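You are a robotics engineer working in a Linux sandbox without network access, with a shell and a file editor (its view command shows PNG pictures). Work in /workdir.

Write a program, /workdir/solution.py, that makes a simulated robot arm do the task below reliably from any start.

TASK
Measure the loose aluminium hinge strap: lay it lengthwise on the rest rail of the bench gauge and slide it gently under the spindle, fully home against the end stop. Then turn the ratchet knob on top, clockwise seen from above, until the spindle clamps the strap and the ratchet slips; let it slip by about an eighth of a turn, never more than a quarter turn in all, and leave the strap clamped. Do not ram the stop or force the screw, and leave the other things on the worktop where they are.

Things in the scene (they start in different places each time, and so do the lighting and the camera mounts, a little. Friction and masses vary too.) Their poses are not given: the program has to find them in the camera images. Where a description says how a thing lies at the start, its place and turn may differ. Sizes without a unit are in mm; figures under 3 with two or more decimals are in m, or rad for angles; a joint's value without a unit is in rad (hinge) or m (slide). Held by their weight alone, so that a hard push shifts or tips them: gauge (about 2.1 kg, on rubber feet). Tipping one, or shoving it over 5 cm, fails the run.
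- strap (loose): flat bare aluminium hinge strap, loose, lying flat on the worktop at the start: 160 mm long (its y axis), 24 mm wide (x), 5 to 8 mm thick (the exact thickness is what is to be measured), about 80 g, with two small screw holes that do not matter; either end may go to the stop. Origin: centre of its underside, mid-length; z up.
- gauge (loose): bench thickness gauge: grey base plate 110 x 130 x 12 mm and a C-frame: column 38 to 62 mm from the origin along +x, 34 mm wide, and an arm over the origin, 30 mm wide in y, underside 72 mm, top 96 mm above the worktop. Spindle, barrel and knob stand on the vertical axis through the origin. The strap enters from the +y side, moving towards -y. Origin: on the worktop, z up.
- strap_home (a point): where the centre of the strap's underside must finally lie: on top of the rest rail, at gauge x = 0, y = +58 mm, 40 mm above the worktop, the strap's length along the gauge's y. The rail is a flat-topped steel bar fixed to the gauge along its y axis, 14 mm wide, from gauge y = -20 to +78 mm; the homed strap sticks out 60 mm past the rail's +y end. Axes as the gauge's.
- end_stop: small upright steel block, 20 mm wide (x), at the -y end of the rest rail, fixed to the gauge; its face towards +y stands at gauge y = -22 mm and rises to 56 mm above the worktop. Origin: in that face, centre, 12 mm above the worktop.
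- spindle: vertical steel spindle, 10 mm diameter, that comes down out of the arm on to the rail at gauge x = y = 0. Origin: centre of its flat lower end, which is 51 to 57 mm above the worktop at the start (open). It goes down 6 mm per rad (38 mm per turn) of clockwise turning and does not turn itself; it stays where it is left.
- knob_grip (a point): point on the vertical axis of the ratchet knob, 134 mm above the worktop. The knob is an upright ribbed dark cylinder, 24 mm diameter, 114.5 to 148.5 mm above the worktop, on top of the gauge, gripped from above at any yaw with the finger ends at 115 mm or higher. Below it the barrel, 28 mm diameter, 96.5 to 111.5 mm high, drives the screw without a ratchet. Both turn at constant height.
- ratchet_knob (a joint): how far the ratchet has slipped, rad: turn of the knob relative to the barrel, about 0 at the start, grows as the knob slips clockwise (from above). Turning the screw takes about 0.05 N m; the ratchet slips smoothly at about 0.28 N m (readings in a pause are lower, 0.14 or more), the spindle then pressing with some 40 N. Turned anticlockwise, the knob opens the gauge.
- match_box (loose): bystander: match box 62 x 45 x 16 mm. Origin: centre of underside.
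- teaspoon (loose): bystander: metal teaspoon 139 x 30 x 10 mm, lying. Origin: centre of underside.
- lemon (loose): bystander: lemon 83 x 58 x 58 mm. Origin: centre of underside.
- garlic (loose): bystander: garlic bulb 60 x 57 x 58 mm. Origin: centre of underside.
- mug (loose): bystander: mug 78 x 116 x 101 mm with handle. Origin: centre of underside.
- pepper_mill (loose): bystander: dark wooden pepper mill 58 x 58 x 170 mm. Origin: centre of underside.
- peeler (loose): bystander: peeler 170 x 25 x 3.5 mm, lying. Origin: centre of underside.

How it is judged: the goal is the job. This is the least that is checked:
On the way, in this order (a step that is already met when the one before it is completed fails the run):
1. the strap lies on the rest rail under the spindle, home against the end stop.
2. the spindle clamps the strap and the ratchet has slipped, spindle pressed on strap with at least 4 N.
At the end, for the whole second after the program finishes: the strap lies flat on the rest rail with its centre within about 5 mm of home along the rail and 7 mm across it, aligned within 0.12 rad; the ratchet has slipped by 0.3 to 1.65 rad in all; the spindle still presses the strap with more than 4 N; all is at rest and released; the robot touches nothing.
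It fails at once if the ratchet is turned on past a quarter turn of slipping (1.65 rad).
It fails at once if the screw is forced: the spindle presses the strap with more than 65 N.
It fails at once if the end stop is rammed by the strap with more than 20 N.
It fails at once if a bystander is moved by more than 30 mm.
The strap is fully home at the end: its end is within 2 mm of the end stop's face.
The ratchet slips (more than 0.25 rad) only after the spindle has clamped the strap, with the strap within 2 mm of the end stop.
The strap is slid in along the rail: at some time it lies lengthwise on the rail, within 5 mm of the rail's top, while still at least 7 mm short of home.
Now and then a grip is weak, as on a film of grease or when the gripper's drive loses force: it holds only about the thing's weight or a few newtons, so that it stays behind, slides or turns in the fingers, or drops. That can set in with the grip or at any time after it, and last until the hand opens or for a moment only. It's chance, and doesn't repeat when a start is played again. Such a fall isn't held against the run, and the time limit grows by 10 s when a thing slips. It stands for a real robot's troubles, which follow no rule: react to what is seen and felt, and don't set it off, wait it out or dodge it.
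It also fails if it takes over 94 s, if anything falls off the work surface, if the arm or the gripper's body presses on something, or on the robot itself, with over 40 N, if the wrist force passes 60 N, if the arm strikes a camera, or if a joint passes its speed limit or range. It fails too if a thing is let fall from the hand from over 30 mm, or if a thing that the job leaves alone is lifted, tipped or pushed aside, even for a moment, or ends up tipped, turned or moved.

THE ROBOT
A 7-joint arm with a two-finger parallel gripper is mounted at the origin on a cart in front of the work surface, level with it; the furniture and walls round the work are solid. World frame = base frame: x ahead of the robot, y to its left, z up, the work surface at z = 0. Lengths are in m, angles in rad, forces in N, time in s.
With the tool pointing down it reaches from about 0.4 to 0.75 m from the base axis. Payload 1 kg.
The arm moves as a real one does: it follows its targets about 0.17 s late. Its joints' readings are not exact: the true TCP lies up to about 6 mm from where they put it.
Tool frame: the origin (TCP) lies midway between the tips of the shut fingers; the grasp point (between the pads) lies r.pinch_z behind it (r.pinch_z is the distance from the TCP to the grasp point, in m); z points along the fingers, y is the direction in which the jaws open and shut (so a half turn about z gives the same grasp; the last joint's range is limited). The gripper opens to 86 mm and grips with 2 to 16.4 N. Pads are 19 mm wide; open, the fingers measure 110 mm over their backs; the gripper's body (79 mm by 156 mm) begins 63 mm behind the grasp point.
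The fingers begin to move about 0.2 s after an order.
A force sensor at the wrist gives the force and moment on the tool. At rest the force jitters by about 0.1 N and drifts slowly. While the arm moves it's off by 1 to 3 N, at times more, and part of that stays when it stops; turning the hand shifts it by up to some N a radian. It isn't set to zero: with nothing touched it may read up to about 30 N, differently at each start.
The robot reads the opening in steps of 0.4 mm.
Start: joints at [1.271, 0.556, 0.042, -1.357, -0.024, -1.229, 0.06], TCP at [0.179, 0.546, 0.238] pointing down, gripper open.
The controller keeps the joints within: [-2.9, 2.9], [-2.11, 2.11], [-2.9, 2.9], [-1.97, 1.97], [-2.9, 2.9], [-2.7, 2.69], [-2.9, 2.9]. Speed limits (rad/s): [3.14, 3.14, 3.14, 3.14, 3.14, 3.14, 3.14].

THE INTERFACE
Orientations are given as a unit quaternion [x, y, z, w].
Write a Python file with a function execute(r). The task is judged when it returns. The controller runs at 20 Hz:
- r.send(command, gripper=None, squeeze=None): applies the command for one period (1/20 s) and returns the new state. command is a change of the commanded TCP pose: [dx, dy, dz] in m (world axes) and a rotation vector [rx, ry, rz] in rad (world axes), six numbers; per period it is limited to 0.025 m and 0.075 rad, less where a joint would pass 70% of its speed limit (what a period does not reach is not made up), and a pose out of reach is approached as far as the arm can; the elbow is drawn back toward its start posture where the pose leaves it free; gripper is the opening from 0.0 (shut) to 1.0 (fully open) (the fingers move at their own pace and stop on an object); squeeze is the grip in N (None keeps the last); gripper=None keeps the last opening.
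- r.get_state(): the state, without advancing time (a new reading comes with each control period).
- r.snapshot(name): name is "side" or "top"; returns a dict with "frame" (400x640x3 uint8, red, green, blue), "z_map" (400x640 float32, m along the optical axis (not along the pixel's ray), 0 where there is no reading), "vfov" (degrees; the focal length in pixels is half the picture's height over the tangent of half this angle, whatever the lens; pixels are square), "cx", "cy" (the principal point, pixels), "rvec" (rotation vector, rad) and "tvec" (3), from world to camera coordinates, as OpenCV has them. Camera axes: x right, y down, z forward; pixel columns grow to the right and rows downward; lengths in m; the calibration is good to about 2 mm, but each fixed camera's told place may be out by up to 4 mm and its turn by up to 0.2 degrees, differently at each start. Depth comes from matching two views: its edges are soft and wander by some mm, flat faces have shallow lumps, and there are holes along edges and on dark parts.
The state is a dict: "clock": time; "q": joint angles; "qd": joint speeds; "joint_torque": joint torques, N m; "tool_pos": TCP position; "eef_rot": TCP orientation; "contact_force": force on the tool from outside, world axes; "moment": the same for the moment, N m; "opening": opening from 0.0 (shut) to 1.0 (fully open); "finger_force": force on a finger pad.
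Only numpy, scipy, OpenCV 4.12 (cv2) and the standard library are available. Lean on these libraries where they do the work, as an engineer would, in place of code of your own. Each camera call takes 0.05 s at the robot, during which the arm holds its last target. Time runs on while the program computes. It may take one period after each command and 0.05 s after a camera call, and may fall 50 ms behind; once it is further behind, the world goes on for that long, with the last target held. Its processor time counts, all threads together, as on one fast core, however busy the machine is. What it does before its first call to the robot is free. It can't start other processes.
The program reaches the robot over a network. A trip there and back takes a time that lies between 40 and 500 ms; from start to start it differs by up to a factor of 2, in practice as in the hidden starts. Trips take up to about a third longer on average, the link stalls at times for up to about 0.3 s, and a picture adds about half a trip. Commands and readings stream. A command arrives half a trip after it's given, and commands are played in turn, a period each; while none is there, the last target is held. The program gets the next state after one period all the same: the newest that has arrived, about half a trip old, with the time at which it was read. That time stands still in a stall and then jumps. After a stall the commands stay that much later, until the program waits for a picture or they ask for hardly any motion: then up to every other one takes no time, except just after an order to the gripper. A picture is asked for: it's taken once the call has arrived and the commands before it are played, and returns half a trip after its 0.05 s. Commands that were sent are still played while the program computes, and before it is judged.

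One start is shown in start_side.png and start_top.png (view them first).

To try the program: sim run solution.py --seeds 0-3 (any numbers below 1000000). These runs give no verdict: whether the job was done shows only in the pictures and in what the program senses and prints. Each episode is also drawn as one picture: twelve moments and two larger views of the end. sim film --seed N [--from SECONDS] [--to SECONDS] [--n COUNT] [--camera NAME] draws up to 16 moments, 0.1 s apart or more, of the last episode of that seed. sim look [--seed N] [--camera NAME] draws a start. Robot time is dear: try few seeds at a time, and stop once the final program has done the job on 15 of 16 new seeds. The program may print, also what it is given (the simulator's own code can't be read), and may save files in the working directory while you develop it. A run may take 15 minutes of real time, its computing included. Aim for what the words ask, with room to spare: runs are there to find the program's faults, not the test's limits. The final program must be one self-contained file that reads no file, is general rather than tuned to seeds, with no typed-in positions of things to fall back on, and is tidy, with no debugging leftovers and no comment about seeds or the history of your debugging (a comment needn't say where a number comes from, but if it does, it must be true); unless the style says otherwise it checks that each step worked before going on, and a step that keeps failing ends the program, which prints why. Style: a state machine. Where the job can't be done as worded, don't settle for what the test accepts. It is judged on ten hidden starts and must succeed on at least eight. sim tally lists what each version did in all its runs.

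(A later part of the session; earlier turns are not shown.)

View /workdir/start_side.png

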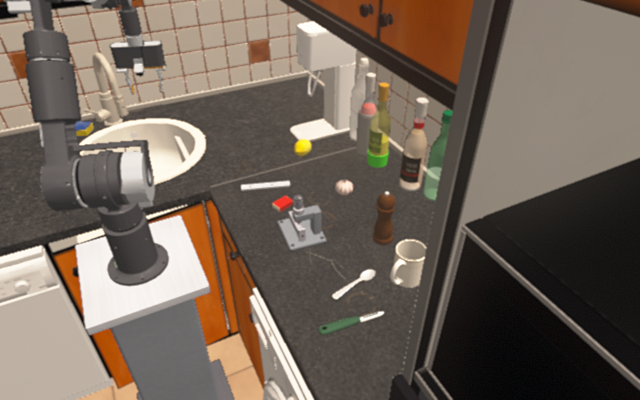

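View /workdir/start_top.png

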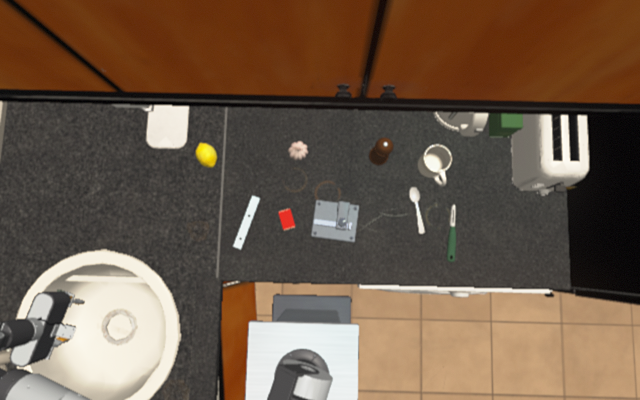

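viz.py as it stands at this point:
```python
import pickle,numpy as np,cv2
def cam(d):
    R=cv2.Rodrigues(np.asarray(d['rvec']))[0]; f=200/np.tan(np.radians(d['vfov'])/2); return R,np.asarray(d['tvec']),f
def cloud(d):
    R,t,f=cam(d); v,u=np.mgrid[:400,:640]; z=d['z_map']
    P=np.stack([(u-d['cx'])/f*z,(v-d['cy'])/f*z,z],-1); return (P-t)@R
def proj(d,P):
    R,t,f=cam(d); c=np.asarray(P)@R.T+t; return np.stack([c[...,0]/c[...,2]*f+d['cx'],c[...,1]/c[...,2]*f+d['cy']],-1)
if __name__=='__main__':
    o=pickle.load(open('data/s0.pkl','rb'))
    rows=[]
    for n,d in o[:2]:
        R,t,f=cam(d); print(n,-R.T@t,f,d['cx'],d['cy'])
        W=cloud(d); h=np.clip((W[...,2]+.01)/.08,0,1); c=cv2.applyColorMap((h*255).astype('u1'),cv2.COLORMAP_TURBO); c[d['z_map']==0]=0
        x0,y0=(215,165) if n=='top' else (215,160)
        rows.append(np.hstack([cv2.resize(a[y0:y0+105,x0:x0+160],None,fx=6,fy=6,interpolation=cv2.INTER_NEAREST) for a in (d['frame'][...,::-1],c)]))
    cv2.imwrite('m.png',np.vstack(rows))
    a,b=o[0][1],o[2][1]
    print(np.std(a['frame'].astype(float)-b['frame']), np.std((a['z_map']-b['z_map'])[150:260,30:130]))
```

```bash
cd /workdir; cat > p2.py <<'E'
import pickle,sys,numpy as np
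from scipy.spatial.transform import Rotation as Ro
np.set_printoptions(precision=2,suppress=True,linewidth=200)
L,sh,o=pickle.load(open(sys.argv[1],'rb'))
f0=L[0]['contact_force'];m0=L[0]['moment']
for a,b,k in ((7.5,12.4,3),(15,20,4),(24.5,33.5,3),(38,45,3)):
  for l in [l for l in L if a<l['clock']<b][::k]:
    R=Ro.from_quat(l['eef_rot'])*Ro.from_euler('xz',[np.pi,l['cyaw']]).inv()
    print('%.2f'%l['clock'],l['tag'],'%.1f'%(l['cmd'][2]*1e3),l['tool_pos']*1e3,R.as_rotvec()*1e3,l['contact_force']-f0,l['moment']-m0,'%.1f %.2f'%(l['opening']*86,l['finger_force']))
  print()
E
python3 p2.py data/e1_546.pkl
python3 - <<'E'
import pickle,cv2,numpy as np,sys
sys.path.insert(0,'/workdir')
from viz import *
L,sh,o=pickle.load(open('/workdir/data/e1_546.pkl','rb'))
ims=[]
for i in (1,3,5,7,6):
    d=sh[i][2]; p=sh[i][3]['tool_pos']; u,v=proj(d,p+[0,0,.06]).astype(int); u=max(u,50);v=max(v,50)
    ims.append(cv2.resize(d['frame'][v-50:v+50,u-50:u+50,::-1],None,fx=6,fy=6,interpolation=cv2.INTER_CUBIC))
cv2.imwrite('/workdir/m.png',np.vstack([np.hstack(ims[:3]),np.hstack(ims[2:])]))
from scipy.spatial.transform import Rotation as Ro
for i in (3,5,7):
    d=sh[i][2]; s=sh[i][3]; W=cloud(d)[d['z_map']>0]; T=(W-s['tool_pos'])@Ro.from_quat(s['eef_rot']).as_matrix()*1e3
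    for z in range(50,170,10):
        m=(abs(T[:,0])<80)&(abs(T[:,1])<25)&(-T[:,2]>z)&(-T[:,2]<z+10)
        if m.sum()>3: print(i,z,m.sum(),np.percentile(T[m,0],[2,50,98]).round())
E
```

View /workdir/m.png

```text
7.53 dn 124.0 [ 548.   -260.19  131.55] [ 0.83 -1.85 -0.36] [ 0.67 -0.01 -0.96] [-0.01  0.01  0.01] 51.6 0.00
7.68 dn 124.0 [ 548.21 -260.31  126.58] [ 0.4  -2.63 -0.37] [-0.12  0.12 -0.14] [-0.01 -0.   -0.  ] 51.6 0.00
7.83 dn 124.0 [ 548.17 -260.28  124.82] [ 0.39 -2.66 -0.39] [ 0.15  0.05 -0.46] [-0.01  0.01  0.01] 51.6 0.00
8.00 dn 124.0 [ 548.21 -260.31  124.38] [ 0.37 -2.7  -0.41] [ 0.    0.24 -0.33] [-0. -0.  0.] 51.6 0.00
8.12 dn 124.0 [ 548.12 -260.27  124.06] [ 0.53 -2.27 -0.36] [ 0.18 -0.01 -0.24] [-0.01  0.01  0.01] 51.6 0.00
8.29 dn 124.0 [ 548.   -260.22  123.69] [ 0.81 -1.7  -0.4 ] [ 0.05  0.18 -0.35] [-0.    0.01  0.01] 51.6 0.00
8.43 close1 124.0 [ 547.94 -260.17  123.43] [ 1.01 -1.3  -0.38] [ 0.18 -0.12 -0.28] [-0.01  0.01  0.01] 51.6 0.00
8.58 close1 124.0 [ 547.83 -260.13  123.13] [ 1.26 -0.8  -0.41] [ 0.11  0.14 -0.47] [-0.01  0.01  0.  ] 51.6 0.00
8.75 close1 124.0 [ 547.76 -260.09  122.82] [ 1.45 -0.34 -0.35] [ 0.09  0.21 -0.54] [-0.01  0.01  0.  ] 51.6 0.00
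8.88 close1 124.0 [ 547.7  -260.09  122.61] [ 1.59 -0.01 -0.41] [-0.02  0.07 -0.48] [-0.01  0.    0.  ] 49.4 0.00
9.05 close1 124.0 [ 546.57 -260.11  122.36] [ 1.83  2.91 -0.44] [-1.59  1.21  1.46] [0.08 0.24 0.01] 24.2 2.13
9.20 close1 124.0 [ 546.61 -260.09  122.53] [ 1.99  1.79 -0.83] [-1.1  -0.17 -2.9 ] [-0.05  0.18  0.02] 24.2 2.00
9.31 close1 124.0 [ 546.62 -260.05  122.58] [ 1.99  1.5  -0.84] [-1.4  -0.37 -4.4 ] [-0.1   0.2   0.01] 24.2 2.00
9.50 close1 124.0 [ 546.68 -260.01  123.29] [ 1.79  1.1  -0.87] [-1.81 -0.4  -4.33] [-0.06  0.3   0.01] 24.2 2.00
9.64 close1 124.0 [ 546.74 -260.    123.61] [ 1.62  0.79 -0.84] [-2.57  0.09 -4.69] [-0.05  0.41  0.01] 24.2 2.00
9.79 close1 124.0 [ 546.78 -260.01  123.68] [ 1.58  0.73 -0.82] [-3.01  0.19 -4.5 ] [-0.03  0.51  0.01] 24.2 2.00
9.95 close1 124.0 [ 546.85 -260.02  123.85] [ 1.48  0.51 -0.8 ] [-3.55  0.12 -4.52] [0.   0.61 0.  ] 24.2 2.00
10.10 close1 124.0 [ 546.9  -260.04  123.86] [ 1.44  0.41 -0.83] [-3.87  0.42 -4.63] [ 0.02  0.7  -0.  ] 24.2 2.00
10.25 close1 124.0 [ 547.38 -260.02  123.9 ] [ 1.2  -0.73 -0.57] [-4.08  0.14 -5.07] [0.02 0.7  0.  ] 24.9 1.99
10.40 close1 124.0 [ 547.7  -260.06  124.14] [ 0.94 -1.55 -0.49] [-4.11  0.47 -4.73] [ 0.05  0.71 -0.  ] 25.6 1.99
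10.51 sq1 124.0 [ 547.87 -260.08  124.25] [ 0.76 -1.95 -0.35] [-4.26  0.41 -4.4 ] [ 0.05  0.71 -0.  ] 26.0 2.00
10.68 sq1 124.0 [ 547.2  -260.22  124.37] [ 1.08 -0.18 -0.31] [-5.37  1.1  -3.07] [0.19 1.03 0.02] 23.8 6.00
10.85 sq1 124.0 [ 547.15 -260.23  124.37] [ 0.95  0.15 -0.3 ] [-5.47  0.91 -3.01] [0.15 1.06 0.01] 23.8 6.00
11.00 sq1 124.0 [ 547.22 -260.21  124.38] [ 1.08  0.06 -0.38] [-5.47  1.09 -2.97] [0.18 1.07 0.01] 23.8 6.00
11.08 sq1 124.0 [ 547.23 -260.22  124.39] [ 1.14  0.14 -0.43] [-5.56  1.2  -2.91] [0.18 1.08 0.01] 23.8 6.00
11.30 sq1 124.0 [ 547.34 -260.2   124.48] [ 1.16 -0.21 -0.48] [-5.59  1.   -3.83] [0.18 1.06 0.01] 23.8 6.00
11.45 open1 124.0 [ 547.49 -260.18  124.54] [ 1.17 -0.5  -0.42] [-5.53  1.29 -3.94] [0.17 1.07 0.01] 23.8 6.00
11.59 open1 124.0 [ 547.54 -260.18  124.58] [ 1.13 -0.54 -0.39] [-5.53  1.05 -4.12] [0.16 1.06 0.01] 23.8 6.01
11.73 open1 124.0 [ 547.58 -260.2   124.59] [ 1.08 -0.6  -0.38] [-5.38  1.15 -3.97] [0.16 1.08 0.02] 23.8 6.01
11.90 open1 124.0 [ 553.6  -260.99  126.56] [ -4.06 -16.52   1.55] [ 1.65 -0.07  0.12] [-0.04 -0.08  0.  ] 39.3 0.00
12.03 open1 124.0 [ 552.79 -261.27  126.47] [ -3.8  -15.06   0.64] [ 0.6  -0.26 -0.97] [-0.03 -0.03 -0.  ] 50.9 0.00
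12.19 open1 124.0 [ 551.44 -260.84  126.53] [ -2.72 -11.22   0.53] [ 0.28 -0.07 -0.23] [-0.01 -0.01 -0.01] 51.6 0.00
12.35 open1 124.0 [ 549.46 -260.74  125.84] [-1.24 -7.11 -0.34] [ 0.22  0.14 -0.43] [-0.01  0.02  0.  ] 51.6 0.00

15.20 rot 124.0 [ 545.47 -259.45  122.28] [ 1.5   4.36 47.95] [ 0.34 -0.26 -0.06] [-0.02 -0.02  0.05] 51.6 0.00
15.39 rot 124.0 [ 546.91 -260.2   123.48] [-0.71  1.46 18.71] [ 0.71  0.05 -0.29] [-0.02 -0.03  0.05] 51.6 0.00
15.57 rot 124.0 [ 546.86 -260.67  123.41] [-3.31  3.54  1.13] [ 0.14 -0.58 -0.56] [-0.04 -0.01  0.05] 51.6 0.00
15.80 rot 124.0 [ 549.79 -259.66  122.98] [-3.23  0.57  1.89] [ 0.78 -0.3  -0.4 ] [-0.03 -0.03  0.06] 51.6 0.00
15.99 rot 124.0 [ 548.61 -260.25  124.  ] [-2.82 -0.2  -0.21] [ 0.4  -0.33 -0.48] [-0.02 -0.02  0.05] 51.6 0.00
16.17 close2 124.0 [ 548.23 -260.46  124.31] [-2.77 -0.53 -0.68] [ 0.29 -0.28 -0.42] [-0.01 -0.    0.05] 51.6 0.00
16.38 close2 124.0 [ 548.11 -260.36  124.33] [-2.64 -0.51 -0.58] [ 0.28 -0.35 -0.31] [-0.03 -0.01  0.05] 51.6 0.00
16.59 close2 124.0 [ 548.11 -260.32  124.32] [-2.63 -0.52 -0.48] [ 0.16 -0.25 -0.3 ] [-0.02 -0.01  0.05] 51.6 0.00
16.79 close2 124.0 [ 548.09 -260.3   124.3 ] [-2.61 -0.48 -0.51] [ 0.18 -0.28 -0.36] [-0.03 -0.01  0.05] 30.3 0.00
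17.00 close2 124.0 [ 548.15 -261.08  124.42] [-4.07 -0.98 -0.32] [ 0.42 -1.07 -0.71] [-0.23 -0.06  0.08] 24.2 2.00
17.18 close2 124.0 [ 548.15 -261.05  124.44] [-3.86 -1.07 -0.61] [ 0.73 -1.36 -0.96] [-0.3  -0.09  0.08] 24.2 2.00
17.40 close2 124.0 [ 548.16 -261.    124.45] [-3.82 -1.06 -0.76] [ 0.55 -1.92 -1.24] [-0.4  -0.12  0.08] 24.2 2.00
17.57 close2 124.0 [ 548.14 -260.97  124.43] [-3.73 -0.98 -0.8 ] [ 0.72 -2.23 -1.12] [-0.47 -0.13  0.08] 24.2 2.00
17.80 close2 124.0 [ 548.15 -260.92  124.45] [-3.66 -0.95 -0.77] [ 0.86 -2.63 -1.  ] [-0.55 -0.15  0.07] 24.2 2.00
18.00 close2 124.0 [ 548.13 -260.86  124.44] [-3.55 -0.91 -0.76] [ 1.09 -3.   -1.09] [-0.61 -0.16  0.07] 24.2 2.00
18.18 sq2 124.0 [ 548.13 -260.84  124.44] [-3.54 -0.88 -0.71] [ 1.13 -3.23 -1.04] [-0.66 -0.17  0.07] 24.2 2.00
18.40 sq2 124.0 [ 548.15 -260.8   124.46] [-3.47 -0.89 -0.64] [ 1.12 -3.72 -0.92] [-0.72 -0.16  0.07] 24.2 2.00
18.58 sq2 124.0 [ 548.12 -260.81  124.44] [-3.52 -0.83 -0.6 ] [ 1.33 -4.16 -1.12] [-0.79 -0.18  0.07] 23.8 6.00
18.77 sq2 124.0 [ 548.14 -260.79  124.43] [-3.49 -0.82 -0.57] [ 1.37 -4.37 -0.91] [-0.84 -0.19  0.08] 23.8 6.00
18.99 sq2 124.0 [ 548.13 -260.76  124.44] [-3.44 -0.81 -0.61] [ 1.47 -4.61 -0.83] [-0.9  -0.2   0.07] 23.8 6.00
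19.18 open2 124.0 [ 548.14 -260.76  124.46] [-3.42 -0.84 -0.59] [ 1.31 -4.94 -0.79] [-0.96 -0.22  0.08] 23.8 6.00
19.40 open2 124.0 [ 548.13 -260.75  124.42] [-3.44 -0.77 -0.56] [ 1.41 -5.08 -0.93] [-0.99 -0.21  0.07] 23.8 6.00
19.60 open2 124.0 [ 548.16 -260.74  124.45] [-3.42 -0.84 -0.57] [ 1.39 -5.02 -0.86] [-0.98 -0.22  0.07] 23.8 6.00
19.79 open2 124.0 [ 548.64 -253.93  122.82] [6.74 2.19 3.13] [ 1.23  0.26 -0.71] [ 0.05 -0.06  0.05] 45.1 0.00
19.98 open2 124.0 [ 547.19 -258.63  123.59] [ 0.42  2.61 -0.28] [-0.24  0.21 -0.15] [-0.02  0.01  0.06] 51.6 0.00

24.51 up 85.0 [ 545.05 -190.31  145.59] [-0.1  -4.07  0.14] [-0.27  0.12  0.63] [-0.    0.01  0.  ] 0.4 0.00
24.69 up 70.4 [ 544.85 -190.24  125.4 ] [ 0.59 -2.73 -0.05] [ 0.95 -0.53  0.52] [0.   0.01 0.01] 0.4 0.00
24.83 up 59.4 [ 544.8  -190.23  108.73] [ 0.76 -2.41 -0.12] [ 0.3   0.39 -0.71] [-0.01 -0.   -0.  ] 0.4 0.00
24.98 up 53.2 [ 544.73 -190.22   91.45] [ 0.86 -2.18 -0.15] [-0.1   1.56 -0.76] [0.   0.01 0.  ] 0.4 0.00
25.14 up 52.0 [ 544.67 -190.21   75.26] [ 0.91 -2.07 -0.21] [ 0.26  0.37 -0.43] [-0.  0.  0.] 0.4 0.00
25.30 up 52.0 [ 544.59 -190.21   62.75] [ 0.89 -2.   -0.26] [ 0.48 -0.03 -0.08] [-0. -0.  0.] 0.4 0.00
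25.45 up 52.0 [ 544.57 -190.22   55.48] [ 0.83 -2.11 -0.24] [ 0.09  0.42 -0.08] [-0.    0.01  0.01] 0.4 0.00
25.58 up 52.0 [ 544.35 -190.2    52.97] [ 0.73 -1.97 -0.27] [-0.01  0.35 -0.41] [-0. -0.  0.] 0.4 0.00
25.73 up 52.0 [ 543.56 -189.96   52.06] [ 0.97 -0.77 -0.1 ] [-0.07  0.2  -0.26] [-0.01  0.    0.01] 0.4 0.00
25.89 up 52.0 [ 542.48 -189.59   51.37] [1.6  1.19 0.02] [ 0.18  0.24 -0.06] [-0.01  0.    0.01] 0.4 0.00
26.05 up 52.0 [ 543.31 -189.88   51.66] [ 1.12 -0.33 -0.06] [ 0.21  0.09 -0.6 ] [-0.02  0.   -0.  ] 0.4 0.00
26.94 touch 51.6 [ 544.71 -190.38   52.28] [ 0.39 -2.96 -0.43] [ 0.24  0.46 -0.52] [0.01 0.   0.  ] 0.4 0.00
27.09 touch 51.0 [ 544.64 -190.45   52.31] [ 0.28 -2.84 -0.28] [ 0.16  0.42 -0.55] [0. 0. 0.] 0.4 0.00
27.21 touch 50.4 [ 544.41 -190.44   52.14] [ 0.45 -2.39 -0.59] [-0.    0.25 -0.51] [-0.    0.01 -0.  ] 0.4 0.00
27.39 touch 49.8 [ 544.3  -190.19   51.26] [ 0.84 -1.37 -0.3 ] [ 0.05  0.42 -0.48] [-0.02 -0.01  0.01] 0.4 0.00
27.53 touch 49.2 [ 544.03 -190.15   50.79] [ 0.98 -0.58 -0.32] [-0.09  0.09 -0.65] [ 0.   -0.    0.01] 0.4 0.00
27.65 touch 48.6 [ 544.3  -190.21   50.37] [ 0.77 -1.47 -0.27] [ 0.01 -0.1  -0.7 ] [-0.01  0.01  0.  ] 0.4 0.00
27.82 touch 48.0 [ 544.46 -190.24   49.69] [ 0.66 -2.   -0.31] [ 0.09 -0.07 -0.66] [-0.01  0.01  0.  ] 0.4 0.00
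27.98 touch 47.4 [ 544.54 -190.29   49.11] [ 0.58 -2.32 -0.35] [ 0.19 -0.32 -0.57] [-0.01 -0.   -0.01] 0.4 0.00
28.14 touch 46.8 [ 544.57 -190.28   48.42] [ 0.56 -2.43 -0.34] [ 0.25 -0.07 -0.64] [-0.01  0.    0.  ] 0.4 0.00
28.28 touch 46.2 [ 544.59 -190.3    47.86] [ 0.57 -2.49 -0.4 ] [ 0.17 -0.09 -0.34] [-0.01  0.01  0.01] 0.4 0.00
28.44 touch 45.6 [ 544.6  -190.32   47.23] [ 0.52 -2.55 -0.37] [ 0.36  0.05 -0.5 ] [-0.01 -0.   -0.  ] 0.4 0.00
28.56 touch 45.0 [ 544.62 -190.3    46.77] [ 0.54 -2.57 -0.37] [ 0.15  0.13 -0.42] [-0.01  0.   -0.  ] 0.4 0.00
28.73 touch 44.4 [ 544.62 -190.3    46.1 ] [ 0.52 -2.57 -0.33] [ 0.18  0.27 -0.32] [0.   0.01 0.01] 0.4 0.00
28.89 touch 43.8 [ 544.6  -190.31   45.41] [ 0.53 -2.55 -0.37] [ 0.3   0.39 -0.44] [-0.  0. -0.] 0.4 0.00
29.04 touch 43.2 [ 544.59 -190.31   44.82] [ 0.51 -2.52 -0.36] [ 0.28  0.2  -0.22] [-0.    0.01  0.01] 0.4 0.00
29.18 touch 42.6 [ 544.62 -190.3    44.27] [ 0.51 -2.58 -0.35] [ 0.14  0.4  -0.43] [-0.  0.  0.] 0.4 0.00
29.32 touch 42.0 [ 544.61 -190.33   43.71] [ 0.49 -2.58 -0.38] [ 0.07  0.27 -0.18] [-0.   -0.01  0.  ] 0.4 0.00
29.48 touch 41.4 [ 544.61 -190.28   43.07] [ 0.54 -2.55 -0.33] [ 0.21  0.45 -0.17] [ 0.   -0.    0.01] 0.4 0.00
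29.63 touch 40.8 [ 544.61 -190.31   42.51] [ 0.48 -2.56 -0.31] [ 0.42  0.39 -0.37] [0.   0.01 0.  ] 0.4 0.00
29.79 touch 40.2 [ 544.64 -190.3    41.88] [ 0.52 -2.61 -0.35] [ 0.28  0.44 -0.35] [0.   0.01 0.  ] 0.4 0.00
29.91 touch 39.6 [ 544.61 -190.31   41.4 ] [ 0.5  -2.58 -0.36] [0.66 0.25 0.22] [ 0. -0.  0.] 0.4 0.09
30.08 touch 39.0 [ 544.64 -190.33   41.34] [ 0.39 -2.46 -0.39] [-0.48  1.05  3.15] [0.11 0.16 0.  ] 0.4 1.65
30.24 touch 38.8 [ 544.63 -190.33   41.28] [ 0.27 -2.3  -0.4 ] [-1.36  1.61  7.05] [0.24 0.33 0.  ] 0.4 3.47
30.39 touch 38.8 [ 544.63 -190.33   41.25] [ 0.16 -2.13 -0.35] [-1.91  1.95  9.01] [ 0.31  0.45 -0.01] 0.4 4.54
30.54 touch 38.8 [ 544.63 -190.33   41.24] [ 0.11 -2.07 -0.38] [-1.98  2.11  9.87] [ 0.34  0.49 -0.  ] 0.4 4.96
30.69 touch 38.8 [ 544.62 -190.33   41.23] [ 0.09 -2.02 -0.37] [-2.18  2.2  10.09] [0.36 0.51 0.  ] 0.4 5.03
30.84 touch 38.8 [ 544.64 -190.33   41.23] [ 0.09 -2.12 -0.36] [-2.16  2.2  10.11] [ 0.36  0.52 -0.01] 0.4 5.07
30.99 touch 38.8 [ 544.63 -190.36   41.24] [ 0.07 -2.16 -0.42] [-2.36  2.2  10.21] [ 0.36  0.53 -0.01] 0.4 5.09
31.13 touch 38.8 [ 544.64 -190.34   41.23] [ 0.07 -2.18 -0.37] [-2.28  2.19 10.32] [ 0.36  0.53 -0.01] 0.4 5.11
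31.29 back 38.9 [ 544.64 -190.33   41.24] [ 0.07 -2.19 -0.36] [-2.36  2.3  10.33] [ 0.37  0.54 -0.01] 0.4 5.13
31.44 back 39.2 [ 544.64 -190.34   41.23] [ 0.06 -2.23 -0.39] [-2.35  2.2  10.22] [ 0.37  0.55 -0.  ] 0.4 5.15
31.59 back 39.6 [ 544.63 -190.36   41.25] [ 0.02 -2.3  -0.41] [-2.28  2.27 10.04] [ 0.37  0.55 -0.  ] 0.4 5.03
31.72 back 40.2 [ 544.63 -190.33   41.22] [ 0.07 -2.35 -0.4 ] [-2.33  2.08  9.45] [ 0.35  0.53 -0.  ] 0.4 4.79
31.88 back 40.8 [ 544.62 -190.37   41.25] [ 0.05 -2.51 -0.41] [-2.32  2.14  8.91] [ 0.33  0.52 -0.  ] 0.4 4.44
32.02 back 41.6 [ 544.64 -190.35   41.26] [ 0.1  -2.62 -0.49] [-2.34  2.01  8.24] [ 0.32  0.52 -0.01] 0.4 4.16
32.17 back 42.3 [ 544.63 -190.33   41.27] [ 0.2  -2.63 -0.48] [-2.15  1.73  7.37] [ 0.28  0.48 -0.  ] 0.4 3.70
32.33 back 43.0 [ 544.64 -190.35   41.31] [ 0.28 -2.47 -0.45] [-1.73  1.51  5.92] [ 0.23  0.39 -0.  ] 0.4 3.03
32.48 back 43.6 [ 544.63 -190.36   41.34] [ 0.44 -2.26 -0.44] [-1.11  1.18  4.58] [ 0.17  0.3  -0.  ] 0.4 2.39
32.64 back 44.2 [ 544.62 -190.35   41.35] [ 0.66 -1.86 -0.3 ] [-0.38  0.71  3.07] [0.1  0.16 0.  ] 0.4 1.58
32.78 back 44.5 [ 544.6  -190.34   41.37] [ 0.89 -1.46 -0.27] [0.2  0.29 1.6 ] [ 0.   -0.01 -0.  ] 0.4 0.80
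32.93 back 44.8 [ 544.28 -190.19   41.43] [ 1.37 -0.29 -0.26] [ 1.11 -0.17  0.1 ] [-0.04 -0.08 -0.  ] 0.4 0.15
33.08 back 44.8 [ 544.15 -190.15   43.09] [ 1.2  -0.73 -0.32] [0.47 0.36 0.18] [-0.01 -0.02  0.  ] 0.4 0.00
33.24 back 44.8 [ 544.02 -190.14   44.24] [ 0.98 -1.13 -0.4 ] [ 0.18  0.48 -0.2 ] [-0.    0.01  0.  ] 0.4 0.00
33.38 back 44.8 [ 544.62 -190.29   44.91] [ 0.56 -2.55 -0.34] [ 0.12  0.2  -0.34] [-0.01  0.01 -0.01] 0.4 0.00

38.03 tostrap 13.0 [507.23 168.21  42.57] [ 2.68 -0.04 -0.16] [ 0.29 -0.16  0.19] [-0.01  0.02  0.03] 51.6 0.00
38.18 tostrap 13.0 [507.09 168.18  28.56] [ 2.64  0.12 -0.19] [-0.04 -0.13 -0.46] [-0.02  0.01  0.02] 51.6 0.00
38.34 tostrap 13.0 [506.98 168.1   18.47] [ 2.55  0.2  -0.24] [-0.48  0.55 -0.76] [-0.01  0.02  0.03] 51.6 0.00
38.49 tostrap 13.0 [506.56 167.88  14.21] [ 2.21  0.64 -0.16] [-0.11 -0.06 -0.18] [-0.01  0.01  0.03] 51.6 0.00
38.62 tostrap 13.0 [505.92 167.61  13.25] [ 1.86  1.3  -0.17] [-0.17  0.02  0.09] [-0.01  0.01  0.02] 51.6 0.00
38.75 tostrap 13.0 [505.07 167.3   12.73] [ 1.31  2.64 -0.07] [-0.08  0.25 -0.45] [-0.    0.01  0.03] 51.6 0.00
38.94 tostrap 13.0 [505.94 167.6   12.88] [ 1.93  1.08 -0.16] [-0.57  0.18 -0.27] [-0.01  0.02  0.03] 51.6 0.00
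39.09 touch2 12.6 [506.68 167.93  13.09] [ 2.54 -0.25 -0.21] [-0.13  0.23  0.06] [-0.01  0.02  0.02] 51.6 0.00
39.23 touch2 11.4 [507.1  168.06  13.18] [ 2.88 -1.07 -0.32] [ 0.02  0.26 -0.16] [-0.01  0.01  0.03] 51.6 0.00
39.39 touch2 10.2 [507.39 168.16  13.24] [ 3.13 -1.72 -0.35] [-0.09  0.31 -0.15] [-0.01  0.02  0.03] 51.6 0.00
39.53 touch2 9.0 [507.45 168.17  13.01] [ 3.08 -1.74 -0.33] [-0.32  0.38  0.  ] [-0.01  0.02  0.03] 51.6 0.00
39.69 touch2 7.8 [506.84 167.92  11.84] [ 2.33  0.16 -0.38] [-0.4   0.21  0.08] [-0.01  0.02  0.03] 51.6 0.00
39.83 touch2 6.6 [506.35 167.7   10.75] [ 1.61  1.8  -0.38] [-0.44  0.09 -0.19] [-0.01  0.03  0.04] 51.6 0.00
39.99 touch2 5.4 [506.77 167.9    9.5 ] [ 2.15  0.53 -0.32] [-0.28  0.01  0.12] [-0.01  0.02  0.04] 51.6 0.00
40.14 touch2 4.2 [506.91 167.93   8.32] [ 2.35  0.06 -0.37] [-0.13  0.03 -0.17] [-0.01  0.02  0.03] 51.6 0.00
40.29 touch2 3.0 [506.98 168.     7.11] [ 2.5  -0.19 -0.35] [-0.1   0.22 -0.14] [-0.02  0.02  0.03] 51.6 0.00
40.44 touch2 1.8 [507.04 168.     5.92] [ 2.54 -0.36 -0.36] [-0.05  0.02 -0.37] [-0.01  0.02  0.03] 51.6 0.00
40.59 touch2 0.6 [507.08 168.01   4.73] [ 2.57 -0.46 -0.33] [-0.5  -0.25 -0.09] [-0.01  0.02  0.03] 51.6 0.00
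40.70 touch2 -0.6 [507.06 168.     3.85] [ 2.53 -0.43 -0.36] [-0.56 -0.   -0.05] [-0.01  0.02  0.03] 51.6 0.00
40.89 touch2 -1.8 [507.08 168.02   2.31] [ 2.57 -0.48 -0.35] [-0.38  0.28  0.14] [-0.01  0.02  0.03] 51.6 0.00
41.03 touch2 -3.0 [507.07 168.02   1.18] [ 2.58 -0.49 -0.33] [-0.22  0.18  0.02] [-0.01  0.02  0.03] 51.6 0.00
41.18 touch2 -4.2 [507.21 168.06   0.94] [ 2.42 -0.62  0.13] [-1.86  0.28  6.82] [0.1  0.28 0.06] 51.6 3.52
41.34 touch2 -4.2 [507.24 168.02   0.91] [ 2.12 -0.4   0.15] [-3.68 -0.21 12.36] [0.17 0.62 0.06] 51.6 6.19
41.48 touch2 -4.2 [507.23 168.02   0.87] [ 1.9  -0.17  0.2 ] [-5.16 -0.14 17.14] [0.26 0.88 0.07] 51.6 8.68
41.64 touch2 -4.2 [507.23 168.04   0.86] [ 1.67 -0.02  0.23] [-6.7  -0.16 22.25] [0.34 1.14 0.08] 51.6 11.18
41.75 touch2 -4.2 [507.24 168.01   0.84] [ 1.59 -0.01  0.21] [-6.92 -0.39 23.05] [0.34 1.19 0.07] 51.6 11.59
41.93 touch2 -4.2 [507.24 168.02   0.84] [ 1.62 -0.09  0.15] [-7.28 -0.15 23.37] [0.34 1.22 0.08] 51.6 11.74
42.09 touch2 -4.2 [507.26 168.02   0.85] [ 1.66 -0.2   0.2 ] [-7.16 -0.18 23.39] [0.32 1.24 0.08] 51.6 11.80
42.23 back2 -4.2 [507.25 167.99   0.84] [ 1.65 -0.2   0.17] [-7.25 -0.18 23.51] [0.31 1.25 0.08] 51.6 11.85
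42.38 back2 -4.1 [507.24 168.     0.83] [ 1.68 -0.27  0.16] [-7.34 -0.38 23.52] [0.31 1.26 0.07] 51.6 11.90
42.52 back2 -3.8 [507.25 168.     0.84] [ 1.71 -0.32  0.16] [-7.31 -0.28 23.76] [0.3  1.29 0.07] 51.6 11.94
42.67 back2 -3.5 [507.26 168.04   0.86] [ 1.75 -0.42  0.24] [-7.43 -0.25 23.87] [0.28 1.29 0.08] 51.6 11.95
42.83 back2 -3.0 [507.26 168.     0.85] [ 1.77 -0.51  0.18] [-7.49 -0.29 23.33] [0.27 1.28 0.07] 51.6 11.76
42.98 back2 -2.4 [507.25 168.     0.85] [ 1.87 -0.66  0.12] [-7.25 -0.31 22.39] [0.23 1.27 0.07] 51.6 11.31
43.13 back2 -1.8 [507.26 168.     0.86] [ 1.97 -0.86  0.16] [-6.97 -0.37 21.27] [0.2  1.23 0.07] 51.6 10.74
43.29 back2 -1.1 [507.28 168.     0.87] [ 2.07 -1.08  0.12] [-6.66 -0.23 20.09] [0.15 1.19 0.07] 51.6 10.15
43.44 back2 -0.3 [507.27 167.99   0.89] [ 2.04 -0.97  0.14] [-6.   -0.4  18.38] [0.15 1.07 0.07] 51.6 9.26
43.58 back2 0.4 [507.27 168.01   0.88] [ 2.1  -0.86  0.11] [-5.43 -0.26 16.91] [0.15 0.97 0.07] 51.6 8.48
43.74 back2 1.1 [507.24 168.     0.9 ] [ 2.08 -0.68  0.13] [-4.87 -0.13 15.1 ] [0.14 0.85 0.07] 51.6 7.58
43.89 back2 1.8 [507.25 168.     0.9 ] [ 2.06 -0.52  0.19] [-4.34 -0.05 13.41] [0.14 0.72 0.06] 51.6 6.74
44.03 back2 2.4 [507.25 167.98   0.93] [ 2.02 -0.36  0.13] [-3.74 -0.07 11.78] [0.14 0.61 0.06] 51.6 5.96
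44.18 back2 2.9 [507.23 168.     0.93] [ 2.03 -0.16  0.14] [-3.11 -0.02 10.08] [0.15 0.5  0.06] 51.6 5.17
44.30 back2 3.3 [507.25 167.99   0.94] [ 1.99 -0.06  0.21] [-2.62  0.03  8.94] [0.14 0.42 0.06] 51.6 4.57
44.49 back2 3.6 [507.24 167.98   0.96] [1.94 0.18 0.13] [-2.    0.02  7.16] [0.14 0.29 0.06] 51.6 3.68
44.64 back2 3.8 [507.24 168.     0.96] [1.93 0.3  0.17] [-1.57  0.2   5.8 ] [0.13 0.21 0.05] 51.6 3.05
44.79 back2 3.8 [507.23 167.99   0.98] [1.9  0.41 0.06] [-1.05  0.14  4.45] [0.1  0.12 0.05] 51.6 2.31
44.93 back2 3.8 [507.19 167.97   1.  ] [ 1.87  0.69 -0.56] [-0.05  0.24  2.8 ] [ 0.12 -0.08  0.02] 51.6 1.53

3 50 8 [-28. -15.  17.]
3 60 13 [-34. -30.  16.]
3 70 12 [-44. -32.   3.]
3 80 25 [-50. -41.  -1.]
3 90 80 [-52. -39. -14.]
3 100 82 [-36. -25. -18.]
3 110 63 [-27. -24. -20.]
3 120 69 [-28. -24. -21.]
3 130 74 [-28. -23.  49.]
3 140 75 [-27. -23.  32.]
3 150 77 [-26. -22.  25.]
3 160 113 [-23. -19.  10.]
5 50 41 [-80. -66.  12.]
5 60 43 [-79. -57.   3.]
5 70 35 [-79. -67. -11.]
5 80 49 [-79. -44. -15.]
5 90 82 [-77. -47. -18.]
5 100 71 [-48. -26. -18.]
5 110 48 [-27. -23. -19.]
5 120 51 [-27. -23. -20.]
5 130 52 [-28. -23.  49.]
5 140 50 [-27. -24.  38.]
5 150 61 [-27. -24.  27.]
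5 160 82 [-25. -19.  16.]
7 70 9 [-53. -45.  14.]
7 80 13 [-49. -40. -25.]
7 90 21 [-47. -37. -28.]
7 100 11 [-40. -31. -27.]
7 110 6 [-28. -27. -25.]
7 130 4 [-23. -21.  13.]
7 140 6 [-22. -21. -20.]
7 150 9 [-21. -16.  12.]
7 160 16 [-19. -13.  16.]
```

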